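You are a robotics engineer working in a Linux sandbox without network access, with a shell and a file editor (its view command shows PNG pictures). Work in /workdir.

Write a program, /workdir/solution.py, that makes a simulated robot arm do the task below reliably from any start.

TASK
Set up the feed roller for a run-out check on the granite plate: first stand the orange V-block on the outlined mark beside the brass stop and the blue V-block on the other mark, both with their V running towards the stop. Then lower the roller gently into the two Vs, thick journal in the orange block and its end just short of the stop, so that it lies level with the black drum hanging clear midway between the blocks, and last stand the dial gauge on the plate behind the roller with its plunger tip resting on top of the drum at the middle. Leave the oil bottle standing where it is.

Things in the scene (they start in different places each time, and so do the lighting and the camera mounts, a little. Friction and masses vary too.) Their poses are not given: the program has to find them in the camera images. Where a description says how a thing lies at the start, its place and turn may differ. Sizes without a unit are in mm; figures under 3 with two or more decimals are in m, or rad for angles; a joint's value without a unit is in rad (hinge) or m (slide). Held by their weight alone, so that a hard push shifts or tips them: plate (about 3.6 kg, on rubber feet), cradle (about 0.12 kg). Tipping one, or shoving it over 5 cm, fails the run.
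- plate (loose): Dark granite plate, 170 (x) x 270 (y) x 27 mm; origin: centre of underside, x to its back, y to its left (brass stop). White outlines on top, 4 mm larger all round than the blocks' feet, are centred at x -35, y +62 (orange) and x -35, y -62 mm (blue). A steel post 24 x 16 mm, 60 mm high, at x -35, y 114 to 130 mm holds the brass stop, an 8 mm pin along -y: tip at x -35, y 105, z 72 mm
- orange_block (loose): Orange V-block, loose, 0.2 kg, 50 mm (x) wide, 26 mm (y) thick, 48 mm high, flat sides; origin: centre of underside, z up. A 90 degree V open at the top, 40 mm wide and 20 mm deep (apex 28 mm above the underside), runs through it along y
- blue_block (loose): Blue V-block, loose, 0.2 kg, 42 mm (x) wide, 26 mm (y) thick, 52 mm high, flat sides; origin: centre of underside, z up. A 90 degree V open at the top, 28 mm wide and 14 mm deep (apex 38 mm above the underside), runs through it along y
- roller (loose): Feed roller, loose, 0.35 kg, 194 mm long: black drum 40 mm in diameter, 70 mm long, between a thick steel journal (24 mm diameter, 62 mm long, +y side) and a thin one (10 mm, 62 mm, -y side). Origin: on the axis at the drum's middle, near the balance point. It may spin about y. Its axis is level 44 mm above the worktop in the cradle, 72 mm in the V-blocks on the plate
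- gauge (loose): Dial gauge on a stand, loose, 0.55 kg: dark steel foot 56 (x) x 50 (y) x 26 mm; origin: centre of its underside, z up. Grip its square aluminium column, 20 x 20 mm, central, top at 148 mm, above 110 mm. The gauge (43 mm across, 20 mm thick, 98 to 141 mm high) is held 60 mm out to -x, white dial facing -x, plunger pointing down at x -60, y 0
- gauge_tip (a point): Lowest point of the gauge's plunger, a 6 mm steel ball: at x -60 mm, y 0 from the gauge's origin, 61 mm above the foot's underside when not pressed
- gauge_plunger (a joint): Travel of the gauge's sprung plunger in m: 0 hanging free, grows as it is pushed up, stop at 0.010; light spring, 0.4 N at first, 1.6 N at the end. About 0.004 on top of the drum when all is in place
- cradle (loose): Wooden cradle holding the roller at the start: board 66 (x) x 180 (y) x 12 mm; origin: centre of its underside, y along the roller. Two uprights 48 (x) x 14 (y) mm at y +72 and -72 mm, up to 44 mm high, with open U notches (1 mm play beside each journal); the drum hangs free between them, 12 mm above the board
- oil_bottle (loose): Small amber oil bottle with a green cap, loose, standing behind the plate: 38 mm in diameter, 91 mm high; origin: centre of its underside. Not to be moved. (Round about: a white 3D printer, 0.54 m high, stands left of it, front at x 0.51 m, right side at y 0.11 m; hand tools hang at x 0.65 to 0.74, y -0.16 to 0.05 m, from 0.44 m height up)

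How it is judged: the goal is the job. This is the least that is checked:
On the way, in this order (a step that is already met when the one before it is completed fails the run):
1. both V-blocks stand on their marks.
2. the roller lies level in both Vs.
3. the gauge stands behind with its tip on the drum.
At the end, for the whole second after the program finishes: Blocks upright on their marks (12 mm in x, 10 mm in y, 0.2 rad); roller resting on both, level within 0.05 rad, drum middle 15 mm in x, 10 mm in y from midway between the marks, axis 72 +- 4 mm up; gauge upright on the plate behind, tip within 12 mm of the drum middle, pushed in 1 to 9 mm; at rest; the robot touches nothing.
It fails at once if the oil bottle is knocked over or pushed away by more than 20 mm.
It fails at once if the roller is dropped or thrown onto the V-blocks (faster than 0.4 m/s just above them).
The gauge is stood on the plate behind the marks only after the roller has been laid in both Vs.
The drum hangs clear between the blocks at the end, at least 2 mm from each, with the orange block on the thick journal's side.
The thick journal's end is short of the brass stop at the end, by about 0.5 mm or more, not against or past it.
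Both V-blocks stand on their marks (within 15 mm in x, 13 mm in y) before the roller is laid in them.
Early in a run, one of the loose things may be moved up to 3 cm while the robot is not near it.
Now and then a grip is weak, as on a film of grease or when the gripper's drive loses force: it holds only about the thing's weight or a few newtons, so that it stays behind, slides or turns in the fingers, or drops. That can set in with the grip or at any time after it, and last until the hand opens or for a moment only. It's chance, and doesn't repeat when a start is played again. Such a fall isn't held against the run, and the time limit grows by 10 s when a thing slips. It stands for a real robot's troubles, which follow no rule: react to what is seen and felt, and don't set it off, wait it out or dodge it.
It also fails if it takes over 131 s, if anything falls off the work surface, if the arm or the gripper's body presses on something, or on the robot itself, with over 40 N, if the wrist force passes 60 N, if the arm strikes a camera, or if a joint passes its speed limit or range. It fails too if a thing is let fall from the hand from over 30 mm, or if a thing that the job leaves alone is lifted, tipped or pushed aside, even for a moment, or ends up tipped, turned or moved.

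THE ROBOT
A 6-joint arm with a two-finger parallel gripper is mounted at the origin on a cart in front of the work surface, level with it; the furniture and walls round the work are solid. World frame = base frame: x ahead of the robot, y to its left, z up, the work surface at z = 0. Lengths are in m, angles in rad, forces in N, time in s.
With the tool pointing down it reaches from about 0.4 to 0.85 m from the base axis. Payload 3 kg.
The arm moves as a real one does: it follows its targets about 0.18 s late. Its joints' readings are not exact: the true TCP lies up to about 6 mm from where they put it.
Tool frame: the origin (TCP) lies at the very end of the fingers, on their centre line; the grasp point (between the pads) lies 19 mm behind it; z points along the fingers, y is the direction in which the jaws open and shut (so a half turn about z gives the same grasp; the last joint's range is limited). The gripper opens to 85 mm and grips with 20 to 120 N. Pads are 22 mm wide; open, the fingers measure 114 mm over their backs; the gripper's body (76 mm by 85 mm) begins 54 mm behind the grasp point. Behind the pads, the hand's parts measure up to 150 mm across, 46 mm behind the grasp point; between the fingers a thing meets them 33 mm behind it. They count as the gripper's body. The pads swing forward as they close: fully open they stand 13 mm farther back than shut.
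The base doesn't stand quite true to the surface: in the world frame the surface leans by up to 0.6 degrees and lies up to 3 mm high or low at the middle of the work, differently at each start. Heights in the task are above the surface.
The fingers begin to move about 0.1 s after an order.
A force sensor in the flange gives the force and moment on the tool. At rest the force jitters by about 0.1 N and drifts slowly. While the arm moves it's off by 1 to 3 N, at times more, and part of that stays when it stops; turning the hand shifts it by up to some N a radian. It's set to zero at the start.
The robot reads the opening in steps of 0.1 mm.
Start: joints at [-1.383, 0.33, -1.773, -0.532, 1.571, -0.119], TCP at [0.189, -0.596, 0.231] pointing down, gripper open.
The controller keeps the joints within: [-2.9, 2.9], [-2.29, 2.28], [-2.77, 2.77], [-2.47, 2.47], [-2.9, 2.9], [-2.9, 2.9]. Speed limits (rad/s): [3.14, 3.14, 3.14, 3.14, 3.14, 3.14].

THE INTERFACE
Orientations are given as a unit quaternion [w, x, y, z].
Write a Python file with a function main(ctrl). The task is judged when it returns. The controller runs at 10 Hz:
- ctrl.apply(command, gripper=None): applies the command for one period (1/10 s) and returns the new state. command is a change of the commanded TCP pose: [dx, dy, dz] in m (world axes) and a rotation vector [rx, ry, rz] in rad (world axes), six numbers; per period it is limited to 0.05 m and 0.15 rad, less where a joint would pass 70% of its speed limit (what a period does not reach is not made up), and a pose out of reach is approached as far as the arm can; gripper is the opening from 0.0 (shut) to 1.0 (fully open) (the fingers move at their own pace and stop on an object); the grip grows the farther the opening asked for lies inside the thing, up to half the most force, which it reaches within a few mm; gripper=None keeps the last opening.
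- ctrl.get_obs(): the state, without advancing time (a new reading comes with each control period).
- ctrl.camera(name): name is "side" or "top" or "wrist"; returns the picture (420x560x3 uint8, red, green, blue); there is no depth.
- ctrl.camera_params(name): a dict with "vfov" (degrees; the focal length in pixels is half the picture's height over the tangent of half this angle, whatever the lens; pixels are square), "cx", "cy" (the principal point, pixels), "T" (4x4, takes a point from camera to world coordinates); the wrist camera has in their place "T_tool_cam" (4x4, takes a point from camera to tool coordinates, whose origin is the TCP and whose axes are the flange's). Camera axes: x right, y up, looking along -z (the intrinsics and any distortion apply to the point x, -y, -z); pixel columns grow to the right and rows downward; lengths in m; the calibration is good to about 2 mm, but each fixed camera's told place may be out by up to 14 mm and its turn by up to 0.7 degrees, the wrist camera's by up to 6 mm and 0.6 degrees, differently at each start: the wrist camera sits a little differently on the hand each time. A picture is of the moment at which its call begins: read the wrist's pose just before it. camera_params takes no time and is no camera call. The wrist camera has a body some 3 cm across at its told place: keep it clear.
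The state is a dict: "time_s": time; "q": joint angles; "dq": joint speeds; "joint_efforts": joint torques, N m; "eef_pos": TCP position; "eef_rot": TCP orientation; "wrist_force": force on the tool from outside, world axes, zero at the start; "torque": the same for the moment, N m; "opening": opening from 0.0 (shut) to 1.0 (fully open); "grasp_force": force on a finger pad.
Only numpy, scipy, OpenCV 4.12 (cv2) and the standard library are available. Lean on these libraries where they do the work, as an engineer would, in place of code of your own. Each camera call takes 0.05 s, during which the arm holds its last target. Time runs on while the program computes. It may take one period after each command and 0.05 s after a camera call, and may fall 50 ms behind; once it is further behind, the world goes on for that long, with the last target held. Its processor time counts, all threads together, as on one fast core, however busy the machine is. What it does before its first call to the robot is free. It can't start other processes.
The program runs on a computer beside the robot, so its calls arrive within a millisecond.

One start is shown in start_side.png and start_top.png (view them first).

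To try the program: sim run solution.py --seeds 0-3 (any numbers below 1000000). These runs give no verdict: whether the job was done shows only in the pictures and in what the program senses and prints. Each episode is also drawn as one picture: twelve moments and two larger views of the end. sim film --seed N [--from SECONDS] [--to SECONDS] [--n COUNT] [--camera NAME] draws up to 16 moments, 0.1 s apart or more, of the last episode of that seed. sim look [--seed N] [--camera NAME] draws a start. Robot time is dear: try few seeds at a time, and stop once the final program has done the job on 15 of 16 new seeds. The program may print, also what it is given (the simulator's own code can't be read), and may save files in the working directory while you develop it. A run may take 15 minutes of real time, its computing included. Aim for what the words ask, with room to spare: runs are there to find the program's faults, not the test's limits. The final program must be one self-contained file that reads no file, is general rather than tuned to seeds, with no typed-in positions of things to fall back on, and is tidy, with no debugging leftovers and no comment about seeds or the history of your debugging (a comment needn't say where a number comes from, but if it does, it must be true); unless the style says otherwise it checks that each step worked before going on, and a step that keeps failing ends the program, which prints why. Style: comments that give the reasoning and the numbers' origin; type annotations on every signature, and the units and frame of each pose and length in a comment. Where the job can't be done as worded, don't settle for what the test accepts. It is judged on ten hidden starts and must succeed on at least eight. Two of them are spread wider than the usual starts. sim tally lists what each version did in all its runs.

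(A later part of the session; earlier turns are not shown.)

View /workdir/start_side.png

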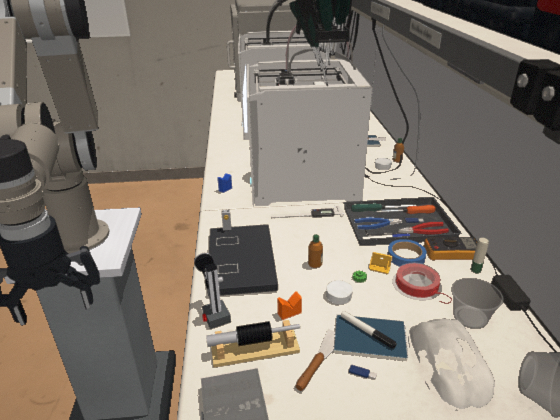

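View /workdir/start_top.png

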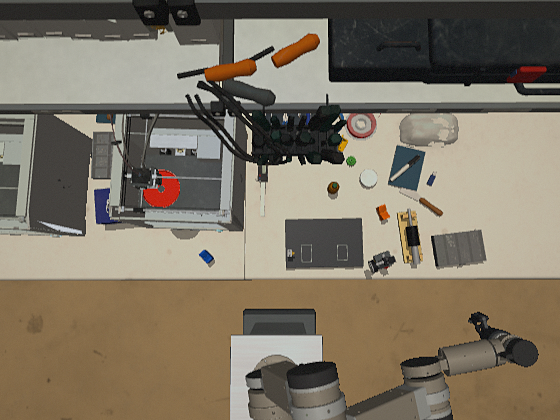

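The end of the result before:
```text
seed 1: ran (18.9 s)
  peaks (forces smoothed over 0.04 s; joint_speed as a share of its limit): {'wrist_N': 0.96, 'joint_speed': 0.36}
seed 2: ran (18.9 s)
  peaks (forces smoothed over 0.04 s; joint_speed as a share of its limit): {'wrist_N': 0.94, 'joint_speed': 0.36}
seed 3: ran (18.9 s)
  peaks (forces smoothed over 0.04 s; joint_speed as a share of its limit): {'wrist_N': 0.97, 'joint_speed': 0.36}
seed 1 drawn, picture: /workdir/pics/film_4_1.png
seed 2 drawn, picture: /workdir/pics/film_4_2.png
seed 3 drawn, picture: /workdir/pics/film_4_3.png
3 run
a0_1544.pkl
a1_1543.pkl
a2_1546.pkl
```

```bash
cd /workdir; python3 - <<'E'
import pickle,glob,cv2,numpy as np
np.set_printoptions(precision=4,suppress=True,linewidth=150)
for i,f in enumerate(sorted(glob.glob('dev/data/a*'))):
    log,sh=pickle.load(open(f,'rb'))
    ims=[s[2][...,::-1] for s in sh if s[0]=='wrist']
    cv2.imwrite(f'dev/w{i}.png',np.vstack([np.hstack(ims[k:k+3]) for k in (0,3,6)]))
    print(sh[2][3])
    for s in sh[2:]: print(s[1]['eef_pos'],s[1]['q'],s[1]['opening'],s[1]['wrist_force'])
E
```

View /workdir/dev/w0.png

View /workdir/dev/w1.png

View /workdir/dev/w2.png

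View /workdir/pics/film_4_1.png

```text
{'vfov': 56.16436576940054, 'cx': 276.4695429852618, 'cy': 205.2207272277057, 'T_tool_cam': array([[-0.001 ,  0.953 ,  0.303 ,  0.0794],
       [ 1.    ,  0.0012, -0.0005,  0.0087],
       [-0.0008,  0.303 , -0.953 , -0.1423],
       [ 0.    ,  0.    ,  0.    ,  1.    ]])}
[ 0.1888 -0.5956  0.2307] [-1.3828  0.3304 -1.7733 -0.5317  1.5708 -0.119 ] 1.0003747072599531 [-0.1063 -0.0119 -0.0559]
[ 0.4198 -0.4205  0.2309] [-0.9114  0.2543 -1.8814 -0.5674  1.5708 -0.4108] 1.0003747072599531 [-1.3249 -0.0313 -0.3887]
[ 0.5198 -0.3598  0.1997] [-0.7231  0.396  -1.7928 -0.6162  1.5708 -0.7225] 1.0003747072599531 [-1.8504 -0.3706 -0.5228]
[ 0.5005 -0.3201  0.19  ] [-0.6942  0.3252 -1.9403 -0.6947  1.5708  0.8744] 0.0 [ 0.4083 -0.7561 -0.2777]
[ 0.4798 -0.16    0.19  ] [-0.4691  0.1143 -2.2218 -0.7651  1.5708  1.1015] 1.0003747072599531 [ 0.2773 -0.9326 -0.4036]
[ 0.48   -0.1599  0.1902] [-0.4688  0.1141 -2.2221 -0.7662  1.5708 -0.4682] 1.0003747072599531 [-1.2657 -0.3626 -0.377 ]
[ 0.48   -0.1599  0.1902] [-0.4688  0.114  -2.2221 -0.7662  1.5708 -2.0389] 0.5996721311475409 [-1.7411 -1.8273 -0.5744]
[0.3593 0.1695 0.1896] [ 0.253  -0.2036 -2.5196 -0.7454  1.5708 -1.3173] 0.29983606557377046 [-1.2547 -1.6534  0.4223]
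[0.3591 0.1695 0.1892] [ 0.2531 -0.2029 -2.5196 -0.7451  1.5708 -1.3172] 0.29983606557377046 [-1.5146 -1.9771 -0.0804]
[ 0.4008 -0.0994  0.2003] [-0.6702 -0.2053 -2.6327 -0.9138  2.0118 -0.9983] 1.0003747072599531 [-1.9631  0.1621 -0.5747]
{'vfov': 56.16436576940054, 'cx': 276.4695429852618, 'cy': 205.2207272277057, 'T_tool_cam': array([[-0.001 ,  0.953 ,  0.303 ,  0.0794],
       [ 1.    ,  0.0012, -0.0005,  0.0087],
       [-0.0008,  0.303 , -0.953 , -0.1423],
       [ 0.    ,  0.    ,  0.    ,  1.    ]])}
[ 0.1886 -0.5956  0.2307] [-1.3832  0.3304 -1.7733 -0.5317  1.5708 -0.119 ] 1.0003747072599531 [ 0.2299 -0.0335  0.0875]
[ 0.42   -0.4205  0.2309] [-0.9111  0.2545 -1.8811 -0.5673  1.5708 -0.4108] 1.0003747072599531 [1.0545 2.5609 0.05  ]
[ 0.5198 -0.3598  0.1996] [-0.7231  0.396  -1.7928 -0.6161  1.5708 -0.7225] 1.0003747072599531 [0.9148 4.2522 0.4454]
[ 0.5005 -0.3201  0.19  ] [-0.6942  0.3252 -1.9404 -0.6948  1.5708  0.8744] 0.0 [-0.711  -0.6718  0.0726]
[ 0.4798 -0.16    0.19  ] [-0.4691  0.1143 -2.2218 -0.7651  1.5708  1.1015] 1.0003747072599531 [-1.0811 -0.8174  0.3756]
[ 0.48   -0.1599  0.1902] [-0.4688  0.1141 -2.2221 -0.7662  1.5708 -0.4681] 1.0003747072599531 [1.2806 4.0107 0.0037]
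[ 0.48   -0.1599  0.1902] [-0.4688  0.1141 -2.2221 -0.7662  1.5708 -2.0389] 0.5996721311475409 [-3.4379  6.601   0.556 ]
[0.3593 0.1695 0.1896] [ 0.2531 -0.2037 -2.5197 -0.7454  1.5708 -1.3173] 0.29983606557377046 [-3.2706  5.971   0.1879]
[0.3591 0.1695 0.1892] [ 0.2531 -0.2029 -2.5197 -0.7452  1.5708 -1.3171] 0.29983606557377046 [-3.2759  6.1068 -0.2886]
[ 0.4008 -0.0994  0.2004] [-0.6701 -0.2053 -2.6326 -0.9138  2.0117 -0.9982] 1.0003747072599531 [-0.4021  4.9151  1.096 ]
{'vfov': 56.16436576940054, 'cx': 276.4695429852618, 'cy': 205.2207272277057, 'T_tool_cam': array([[-0.001 ,  0.953 ,  0.303 ,  0.0794],
       [ 1.    ,  0.0012, -0.0005,  0.0087],
       [-0.0008,  0.303 , -0.953 , -0.1423],
       [ 0.    ,  0.    ,  0.    ,  1.    ]])}
[ 0.1888 -0.5956  0.2307] [-1.3829  0.3304 -1.7733 -0.5317  1.5708 -0.119 ] 1.0003747072599531 [ 0.0797 -0.0633 -0.2146]
[ 0.4199 -0.4205  0.2309] [-0.9113  0.2544 -1.8813 -0.5673  1.5708 -0.4108] 1.0003747072599531 [-0.3723  0.347  -0.2392]
[ 0.5198 -0.3598  0.1996] [-0.7231  0.396  -1.7928 -0.6162  1.5708 -0.7225] 1.0003747072599531 [-0.5208  1.1264  0.1486]
[ 0.5005 -0.3201  0.19  ] [-0.6942  0.3252 -1.9404 -0.6948  1.5708  0.8744] 0.0 [-0.4749 -0.6092  0.2591]
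[ 0.4798 -0.16    0.19  ] [-0.4692  0.1142 -2.2218 -0.7651  1.5708  1.1015] 1.0003747072599531 [-0.2487 -0.8616  0.0183]
[ 0.48   -0.1599  0.1903] [-0.4688  0.114  -2.2221 -0.7662  1.5708 -0.4681] 1.0003747072599531 [-0.1866  0.9507 -0.3037]
[ 0.48   -0.1599  0.1903] [-0.4688  0.114  -2.2221 -0.7662  1.5708 -2.0389] 0.5996721311475409 [-1.9962  1.1298 -0.077 ]
[0.3592 0.1695 0.1896] [ 0.253  -0.2037 -2.5198 -0.7455  1.5708 -1.3173] 0.29983606557377046 [-2.2331  1.5645  0.3463]
[0.3591 0.1695 0.1892] [ 0.2531 -0.2029 -2.5197 -0.7452  1.5708 -1.3171] 0.29983606557377046 [-1.953   1.72    0.0215]
[ 0.4008 -0.0994  0.2004] [-0.6701 -0.2053 -2.6326 -0.9138  2.0117 -0.9982] 1.0003747072599531 [-1.0092  2.0671  0.1851]
```

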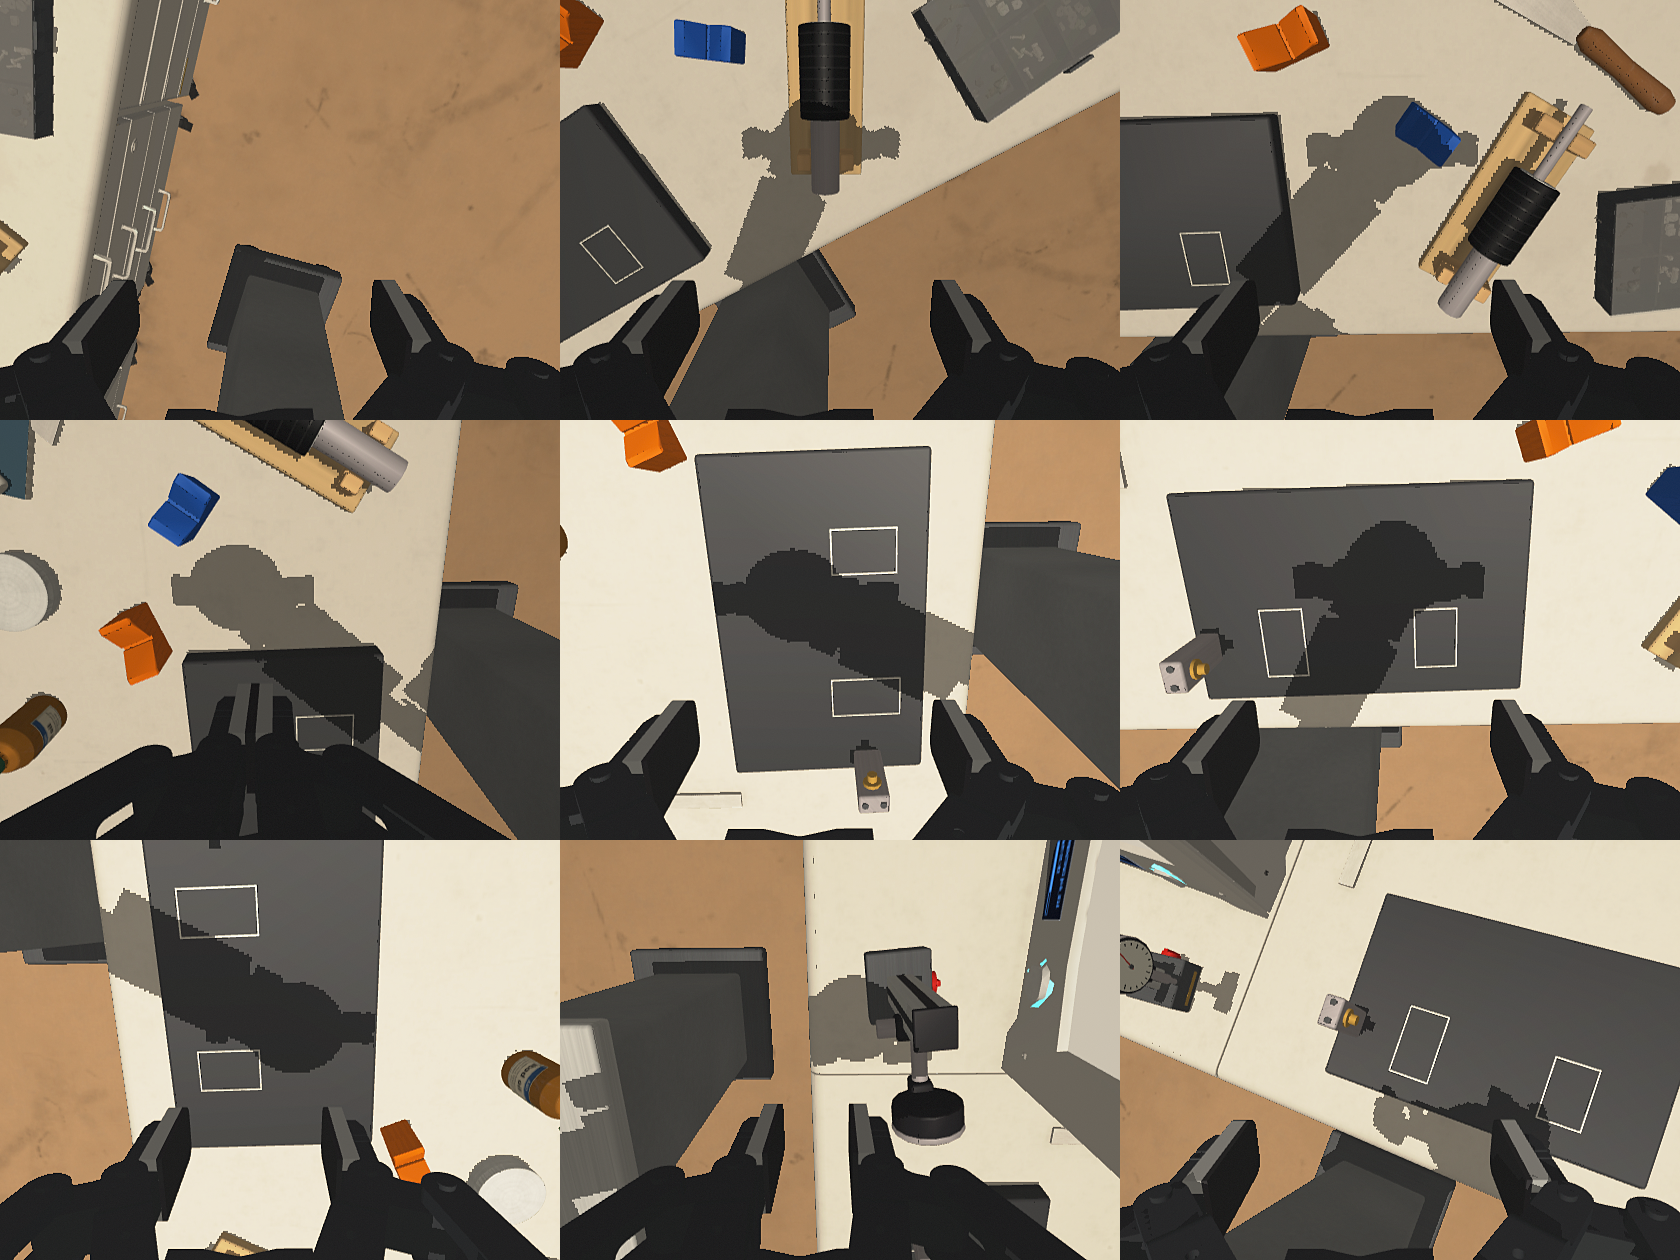

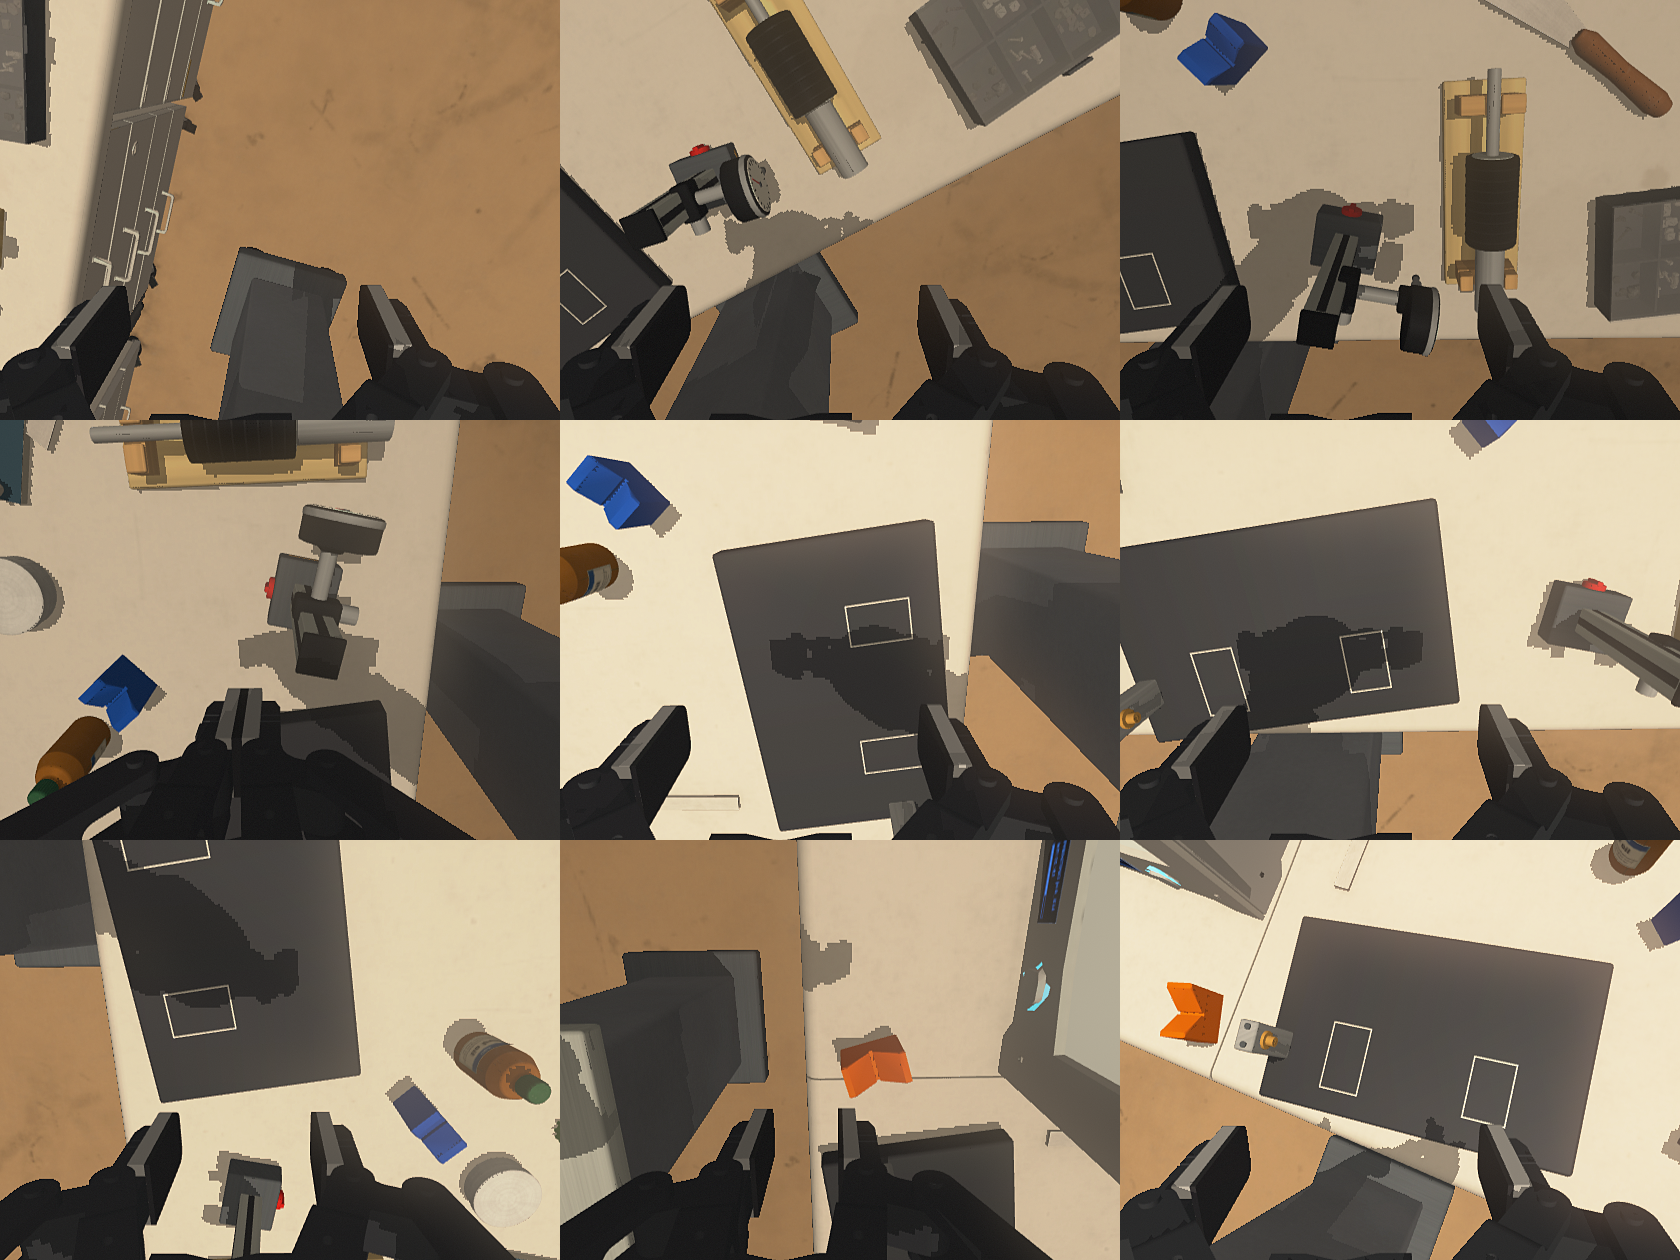

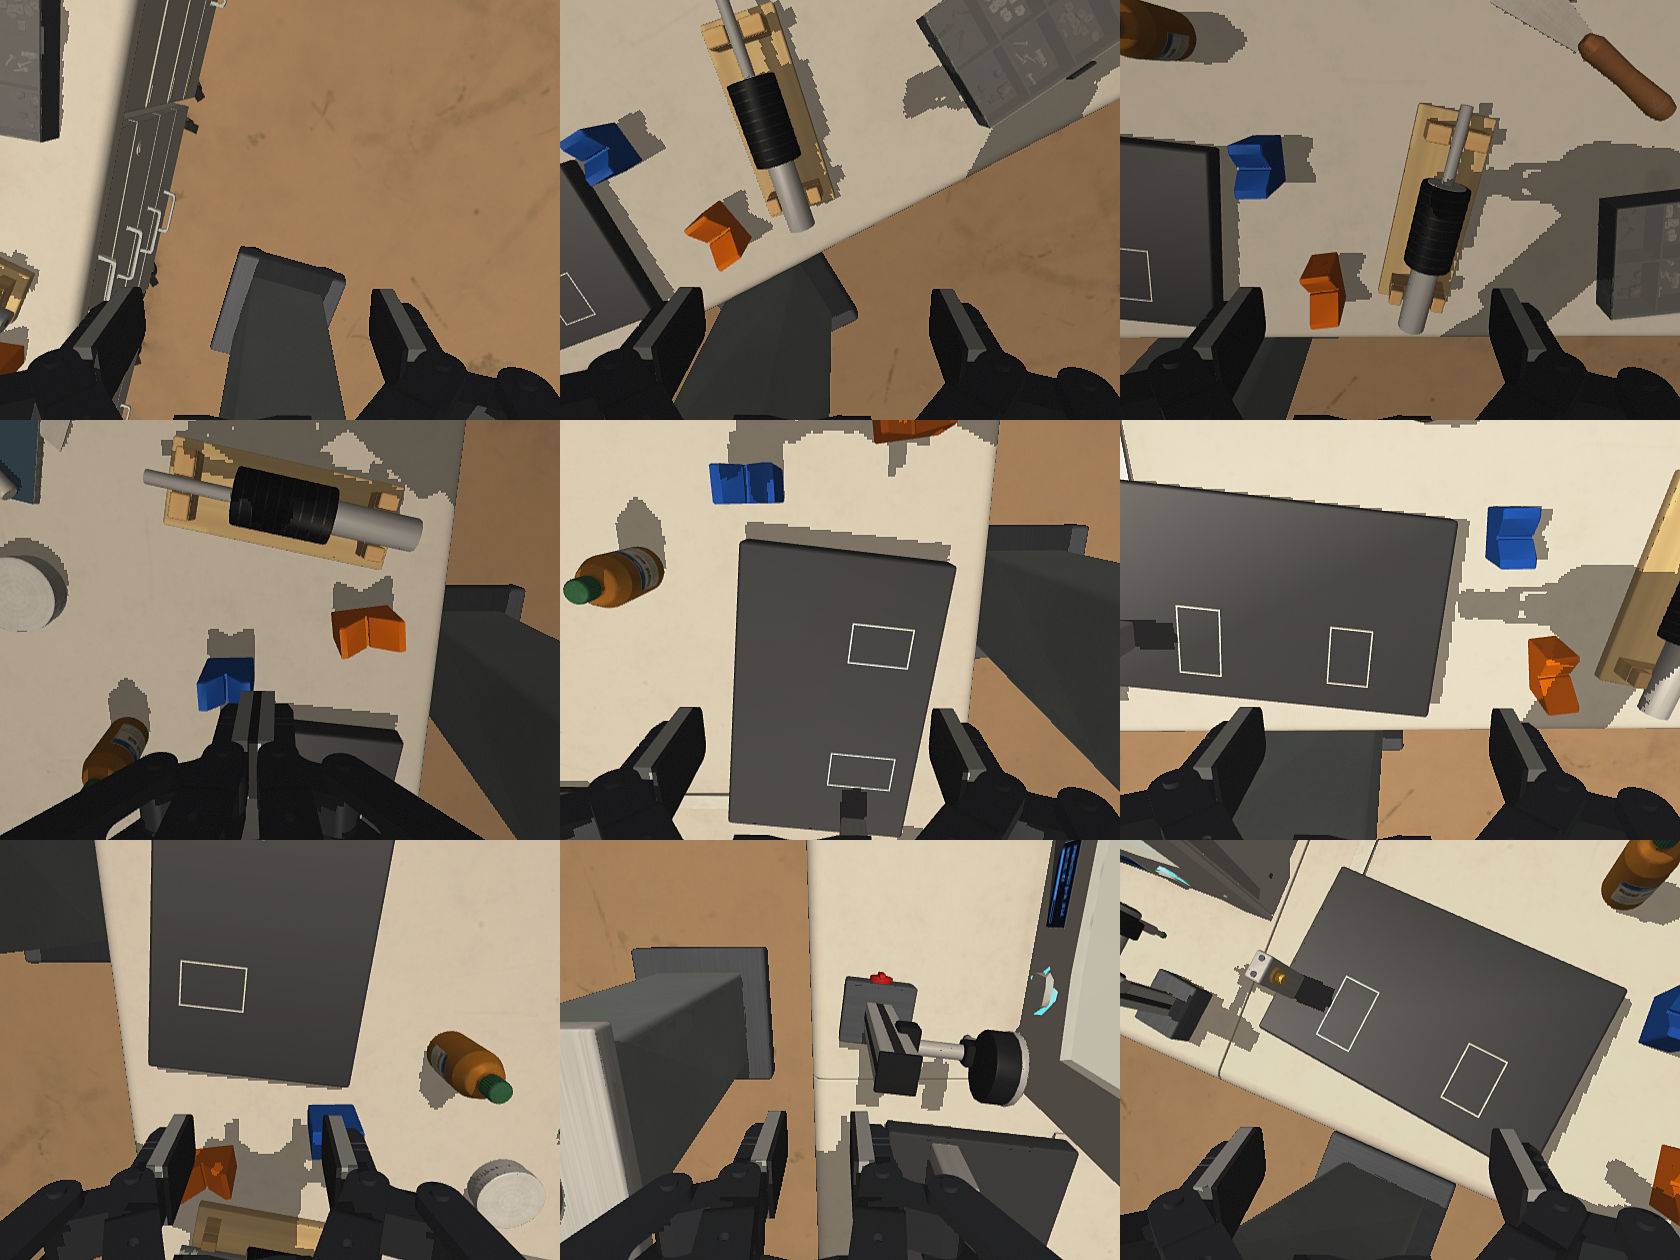

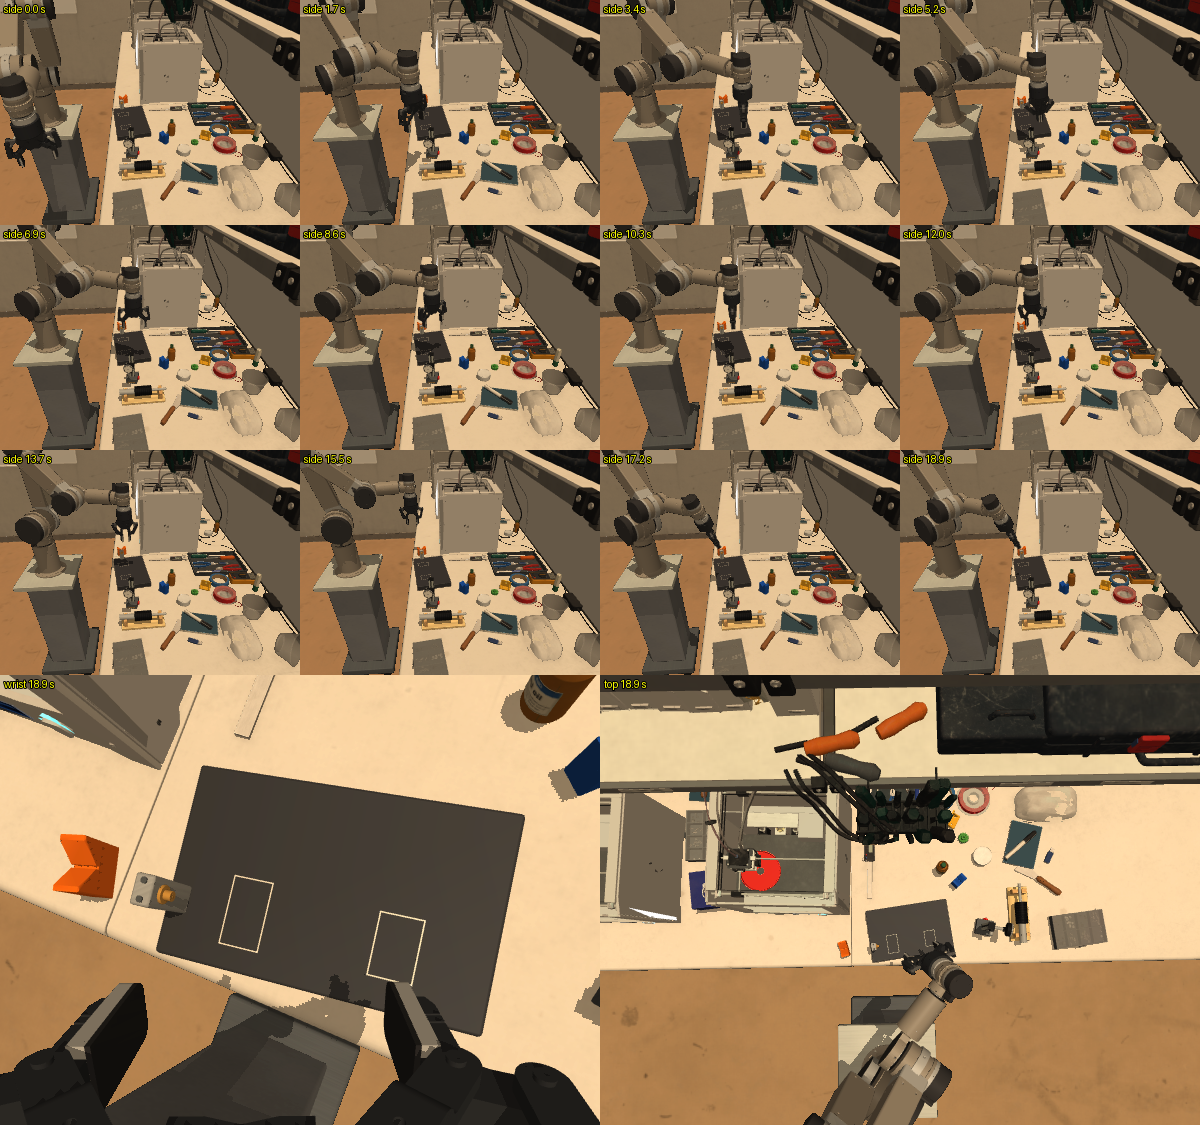

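```bash
cd /workdir; cat > dev/fk.py <<'E'
import pickle,glob,cv2,numpy as np
from scipy.spatial.transform import Rotation as Ro
from scipy.optimize import least_squares
np.set_printoptions(precision=4,suppress=True,linewidth=170)
log,sh=pickle.load(open(sorted(glob.glob('dev/data/a*'))[0],'rb'))
Q=np.array([l[2]['q'] for l in log]);P=np.array([l[2]['eef_pos'] for l in log]);R=Ro.from_quat(np.array([l[2]['eef_rot'] for l in log])[:,[1,2,3,0]])
def fk(q,a,s):
    T=np.eye(4)
    def mv(t,ax,an):
        M=np.eye(4);M[:3,3]=t;M[:3,:3]=Ro.from_euler(ax,an).as_matrix();return M
    T=mv([0,0,a[0]],'z',q[0])@mv([0,0,0],'y',q[1])@mv([0,0,a[1]],'y',-q[2])@mv([0,a[3],a[2]],'y',q[3]*s[0]+s[3])@mv([0,0,a[4]],'z',s[1]*(q[4]-np.pi/2))
    return T
print(Q[0,1]-Q[0,2]+Q[0,3],Q[100,1]-Q[100,2]+Q[100,3])
def fk(q,a,s):
    def mv(t,ax,an):
        M=np.eye(4);M[:3,3]=t;M[:3,:3]=Ro.from_euler(ax,an).as_matrix();return M
    T=mv([0,0,a[0]],'z',q[0])@mv([0,0,0],'y',q[1])@mv([0,0,a[1]],'y',-q[2])@mv([0,a[3],a[2]],'y',q[3])@mv([0,0,a[4]],'z',s*(q[4]-np.pi/2))@mv([a[5],0,0],'y',np.pi/2)@mv([0,0,0],'z',q[5]+np.pi)
    return T
for s in (1,-1):
    r=least_squares(lambda a:np.array([fk(q,a,s)[:3,3] for q in Q]).ravel()-P.ravel(),[.2,.4,.4,.07,.1,.25])
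    print(s,r.x,np.abs(r.fun).max(),max((Ro.from_matrix(fk(q,r.x,s)[:3,:3])*R[i].inv()).magnitude() for i,q in enumerate(Q)))
for l in log[:60]: print(l[0][:3],l[2]['time_s'],l[2]['eef_pos'],l[2]['wrist_force'],l[2]['torque'])
for l in log:
    if 0.01<l[2]['opening']<0.99 and l[1] in (0,1): print(l[2]['time_s'],l[1],l[2]['opening'],l[2]['grasp_force'])
w=[cv2.imread(f'dev/w{i}.png') for i in range(3)]
c=[w[0][920:1160,800:1040],w[1][90:330,590:830],w[1][170:410,1250:1490],w[1][480:720,200:440],w[2][930:1170,810:1050],w[0][880:1120,1120:1360]]
c=[cv2.resize((255*(x/255)**0.6).astype(np.uint8),None,fx=2.6,fy=2.6,interpolation=cv2.INTER_CUBIC) for x in c]
cv2.imwrite('dev/z.png',np.vstack([np.hstack(c[:3]),np.hstack(c[3:])]))
E
python3 dev/fk.py
```

View /workdir/dev/z.png

```text
1.5719902837719006 1.5699713076431547
1 [0.2755 0.3619 0.3148 0.0742 0.232  0.2269] 8.489300928893329e-11 2.9787312681612013e-13
-1 [-0.1758  0.3483  0.265   0.0748  0.2735 -0.2075] 0.032406229076444554 0.8819637789168143
[ 0.0029  0.0022 -0.    ] 0.25 [ 0.1888 -0.5956  0.2307] [-0.0023 -0.034  -0.1571] [-0.0002 -0.0011 -0.0015]
[ 0.0083  0.0063 -0.    ] 0.35 [ 0.1891 -0.5954  0.231 ] [-1.5228 -1.4364  0.1805] [-0.0917  0.078  -0.0019]
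[ 0.0128  0.0097 -0.    ] 0.45 [ 0.1944 -0.591   0.2308] [-1.3056 -1.0692 -0.5166] [-0.0308  0.0385 -0.0066]
[ 0.0165  0.0125 -0.0001] 0.55 [ 0.2047 -0.5834  0.2309] [-0.5604 -0.0941  0.9596] [-0.0254  0.0345 -0.0035]
[ 0.0194  0.0147 -0.0001] 0.65 [ 0.219 -0.573  0.231] [-0.3397 -0.1573  0.3397] [-0.0116  0.0307 -0.0085]
[ 0.0214  0.0163 -0.0001] 0.75 [ 0.2363 -0.5602  0.2311] [-0.8586 -0.3051  0.4235] [-0.0045  0.0214 -0.0078]
[ 0.0227  0.0172 -0.0001] 0.85 [ 0.2559 -0.5456  0.2311] [-0.5947  3.1119 -1.2851] [-0.0044  0.0236 -0.0079]
[ 0.0231  0.0175 -0.0001] 0.95 [ 0.2773 -0.5296  0.231 ] [-0.5493 -0.0395 -0.7429] [-0.0078  0.0121 -0.0083]
[ 0.0227  0.0172 -0.0001] 1.05 [ 0.2995 -0.5128  0.231 ] [-1.0664  0.873  -2.5914] [-0.0002  0.0109 -0.0087]
[ 0.0214  0.0163 -0.0001] 1.15 [ 0.322  -0.4958  0.2309] [-1.4513  0.4912 -0.7231] [ 0.0019  0.009  -0.0087]
[ 0.0194  0.0147 -0.0001] 1.25 [ 0.3438 -0.4792  0.2308] [-1.2766 -0.5898  0.7503] [ 0.0096  0.006  -0.0025]
[ 0.0165  0.0125 -0.0001] 1.35 [ 0.3641 -0.4635  0.2308] [-1.254  -0.961   1.7738] [ 0.0013 -0.005  -0.0059]
[ 0.0128  0.0097 -0.    ] 1.45 [ 0.3819 -0.449   0.2308] [ 1.0489 -0.5508  0.29  ] [ 0.0223 -0.0044 -0.0056]
[ 0.0083  0.0063 -0.    ] 1.55 [ 0.3962 -0.4365  0.2308] [-0.1827 -1.5907 -0.6463] [ 0.0195 -0.013  -0.0085]
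[ 0.0029  0.0022 -0.    ] 1.65 [ 0.4069 -0.4274  0.2313] [-1.8089  0.4434  0.4321] [ 0.0407 -0.0095 -0.0023]
[0. 0. 0.] 1.75 [ 0.4141 -0.4231  0.2316] [-0.2879 -0.5129  0.5438] [ 0.0186 -0.0096 -0.009 ]
[0. 0. 0.] 1.85 [ 0.4175 -0.4212  0.2314] [-1.1821 -0.5967 -0.0883] [ 0.0084  0.0009 -0.0094]
[0. 0. 0.] 1.95 [ 0.419  -0.4207  0.2311] [-0.9741 -0.6455 -0.1368] [ 0.0034  0.0086 -0.0092]
[0. 0. 0.] 2.05 [ 0.4195 -0.4205  0.231 ] [-1.2379  0.0143 -0.2497] [ 0.006   0.0177 -0.0002]
[0. 0. 0.] 2.15 [ 0.4198 -0.4205  0.2309] [-1.3249 -0.0313 -0.3887] [ 0.0044  0.0108 -0.009 ]
[ 0.0055  0.0034 -0.0017] 2.3 [ 0.4204 -0.4202  0.2307] [-1.0286 -0.4695 -0.2215] [-0.0131  0.0341 -0.0074]
[ 0.0143  0.0086 -0.0044] 2.4 [ 0.4236 -0.4179  0.2291] [-2.1009 -1.0115  1.9031] [-0.0267  0.0582 -0.0087]
[ 0.0196  0.0118 -0.006 ] 2.5 [ 0.4326 -0.4119  0.2256] [-2.2002 -1.5758 -0.1875] [-0.017   0.0573 -0.0105]
[ 0.0213  0.0129 -0.0066] 2.6 [ 0.4475 -0.4033  0.2212] [-1.6002 -0.1523 -1.6426] [-0.0163  0.0434 -0.0018]
[ 0.0196  0.0118 -0.006 ] 2.7 [ 0.4658 -0.3924  0.2156] [-0.4996  0.4505 -2.0945] [-0.0077  0.0256 -0.0093]
[ 0.0143  0.0086 -0.0044] 2.8 [ 0.4845 -0.3811  0.2098] [-1.0288 -0.8345 -1.0175] [ 0.0098  0.0005 -0.0048]
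[ 0.0055  0.0034 -0.0017] 2.9 [ 0.5007 -0.3709  0.2047] [-2.2587  0.3627 -2.0512] [ 0.0203 -0.0289 -0.0038]
[0. 0. 0.] 3.0 [ 0.5112 -0.3642  0.2013] [-1.7016  0.1021 -0.9597] [ 0.0234 -0.0167 -0.0045]
[0. 0. 0.] 3.1 [ 0.5165 -0.3613  0.2001] [-2.6776 -0.3713 -0.5621] [ 0.0099 -0.0052 -0.001 ]
[0. 0. 0.] 3.2 [ 0.5186 -0.3602  0.1997] [-1.5928 -0.1563 -0.3101] [ 0.0047  0.0063 -0.0098]
[0. 0. 0.] 3.3 [ 0.5195 -0.3599  0.1997] [-1.6192 -0.3819 -0.3397] [ 0.0038  0.0121 -0.0081]
[0. 0. 0.] 3.4 [ 0.5198 -0.3598  0.1997] [-1.8504 -0.3706 -0.5228] [-0.      0.0213 -0.0049]
[-0.0001  0.0003 -0.0001] 3.55 [ 0.52   -0.3598  0.1997] [-2.0086 -0.1995  0.0717] [ 0.0022  0.0251 -0.0068]
[-0.0004  0.0008 -0.0002] 3.65 [ 0.5201 -0.3597  0.1998] [-1.7937 -0.5786 -0.165 ] [-0.0008  0.0238 -0.0034]
[-0.0006  0.0012 -0.0003] 3.75 [ 0.5204 -0.3597  0.2   ] [-2.0235  0.3303 -0.2015] [0.0014 0.0184 0.0017]
[-0.0008  0.0016 -0.0004] 3.85 [ 0.521  -0.3597  0.2004] [-2.1554 -0.4333 -0.4517] [ 0.0063  0.0293 -0.0046]
[-0.001   0.0019 -0.0005] 3.95 [ 0.5211 -0.359   0.2   ] [-1.1    -0.0102  0.1823] [ 0.0031  0.0163 -0.0074]
[-0.0011  0.0022 -0.0005] 4.05 [ 0.5201 -0.3572  0.1977] [-1.3613 -0.7521  0.5075] [-0.0136  0.0042 -0.0112]
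[-0.0012  0.0024 -0.0006] 4.15 [ 0.519  -0.3552  0.1967] [-0.2758 -0.435  -0.8046] [ 0.0038  0.0151 -0.0079]
[-0.0013  0.0026 -0.0006] 4.25 [ 0.5179 -0.353   0.1962] [-0.4709 -0.7443 -0.1761] [-0.0024  0.008  -0.0029]
[-0.0014  0.0027 -0.0007] 4.35 [ 0.5167 -0.3506  0.1956] [-0.8493 -1.3161 -0.7868] [-0.0066  0.0025 -0.0103]
[-0.0014  0.0028 -0.0007] 4.45 [ 0.5154 -0.348   0.195 ] [-1.372  -0.2987  0.696 ] [ 0.006   0.0084 -0.0044]
[-0.0014  0.0028 -0.0007] 4.55 [ 0.5141 -0.3453  0.1943] [-0.497   0.9658  0.1609] [ 0.0002  0.0025 -0.002 ]
[-0.0014  0.0028 -0.0007] 4.65 [ 0.5127 -0.3425  0.1937] [-0.2281 -0.034   0.2662] [0.0027 0.0041 0.0014]
[-0.0014  0.0027 -0.0007] 4.75 [ 0.5113 -0.3397  0.193 ] [ 0.2366 -0.1359 -0.3276] [ 0.0075  0.0002 -0.006 ]
[-0.0013  0.0026 -0.0006] 4.85 [ 0.5099 -0.3369  0.1924] [-0.5005  0.7877 -2.0427] [-0.0061  0.0062 -0.0066]
[-0.0012  0.0024 -0.0006] 4.95 [ 0.5086 -0.3342  0.1917] [-1.5107  0.0404 -0.5417] [ 0.0017  0.0014 -0.0021]
[-0.0011  0.0022 -0.0005] 5.05 [ 0.5074 -0.3317  0.1911] [ 0.3788 -1.0698 -0.8175] [-0.001  -0.0051  0.002 ]
[-0.001   0.0019 -0.0005] 5.15 [ 0.5062 -0.3293  0.1906] [ 0.4454 -0.5567 -0.0501] [-0.0008 -0.0033 -0.0004]
[-0.0008  0.0016 -0.0004] 5.25 [ 0.5052 -0.3272  0.1901] [ 0.6328 -1.9115  0.1231] [-0.0033 -0.0008 -0.0089]
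[-0.0006  0.0012 -0.0003] 5.35 [ 0.5043 -0.3254  0.1897] [ 1.086  -0.4647  0.0245] [-0.0041 -0.0055  0.0039]
[-0.0004  0.0008 -0.0002] 5.45 [ 0.5036 -0.324   0.1893] [ 0.853  -0.7798  0.3838] [-0.0014 -0.0171 -0.0006]
[-0.0001  0.0003 -0.0001] 5.55 [ 0.5031 -0.3229  0.1891] [ 1.0116 -1.07   -0.8809] [-0.0002 -0.0129 -0.0001]
[0. 0. 0.] 5.65 [ 0.5024 -0.3219  0.1889] [ 0.8176 -0.5966  0.1154] [-0.0007 -0.0083  0.0078]
[0. 0. 0.] 5.75 [ 0.5015 -0.3211  0.1892] [ 0.8104 -0.4585  0.1612] [ 0.0006 -0.0142  0.0041]
[0. 0. 0.] 5.85 [ 0.501  -0.3206  0.1896] [ 0.5182 -0.6439 -0.4833] [ 0.0018 -0.016   0.0005]
[0. 0. 0.] 5.95 [ 0.5007 -0.3203  0.1899] [ 0.6287 -0.7345 -0.4429] [-0.0059 -0.0107  0.0154]
[0. 0. 0.] 6.05 [ 0.5005 -0.3201  0.19  ] [ 0.4083 -0.7561 -0.2777] [ 0.0041 -0.0113  0.0059]
[-0.0007  0.0055 -0.    ] 6.2 [ 0.5003 -0.3195  0.19  ] [ 0.4165 -1.3258 -0.1461] [-0.0256 -0.0158  0.0026]
[-0.0019  0.0147 -0.    ] 6.3 [ 0.4997 -0.3159  0.19  ] [ 0.1122 -1.3216  0.0085] [-0.0471 -0.0166  0.0077]
3.65 0.0 0.8566744730679157 0.0
3.75 0.0 0.6908665105386416 0.0
3.85 0.0 0.5140046838407494 0.0
3.95 0.0 0.3302341920374707 0.0
4.05 0.0 0.14370023419203745 0.0
6.3 1.0 0.156135831381733 0.0
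6.4 1.0 0.331615925058548 0.0
6.5 1.0 0.5057142857142857 0.0
6.6 1.0 0.6798126463700234 0.0
6.7 1.0 0.8470023419203746 0.0
15.35 1.0 0.29983606557377046 0.0
15.45 1.0 0.45597189695550344 0.0
15.55 1.0 0.6300702576112411 0.0
15.65 1.0 0.7986416861826697 0.0
15.75 1.0 0.95615925058548 0.0
```

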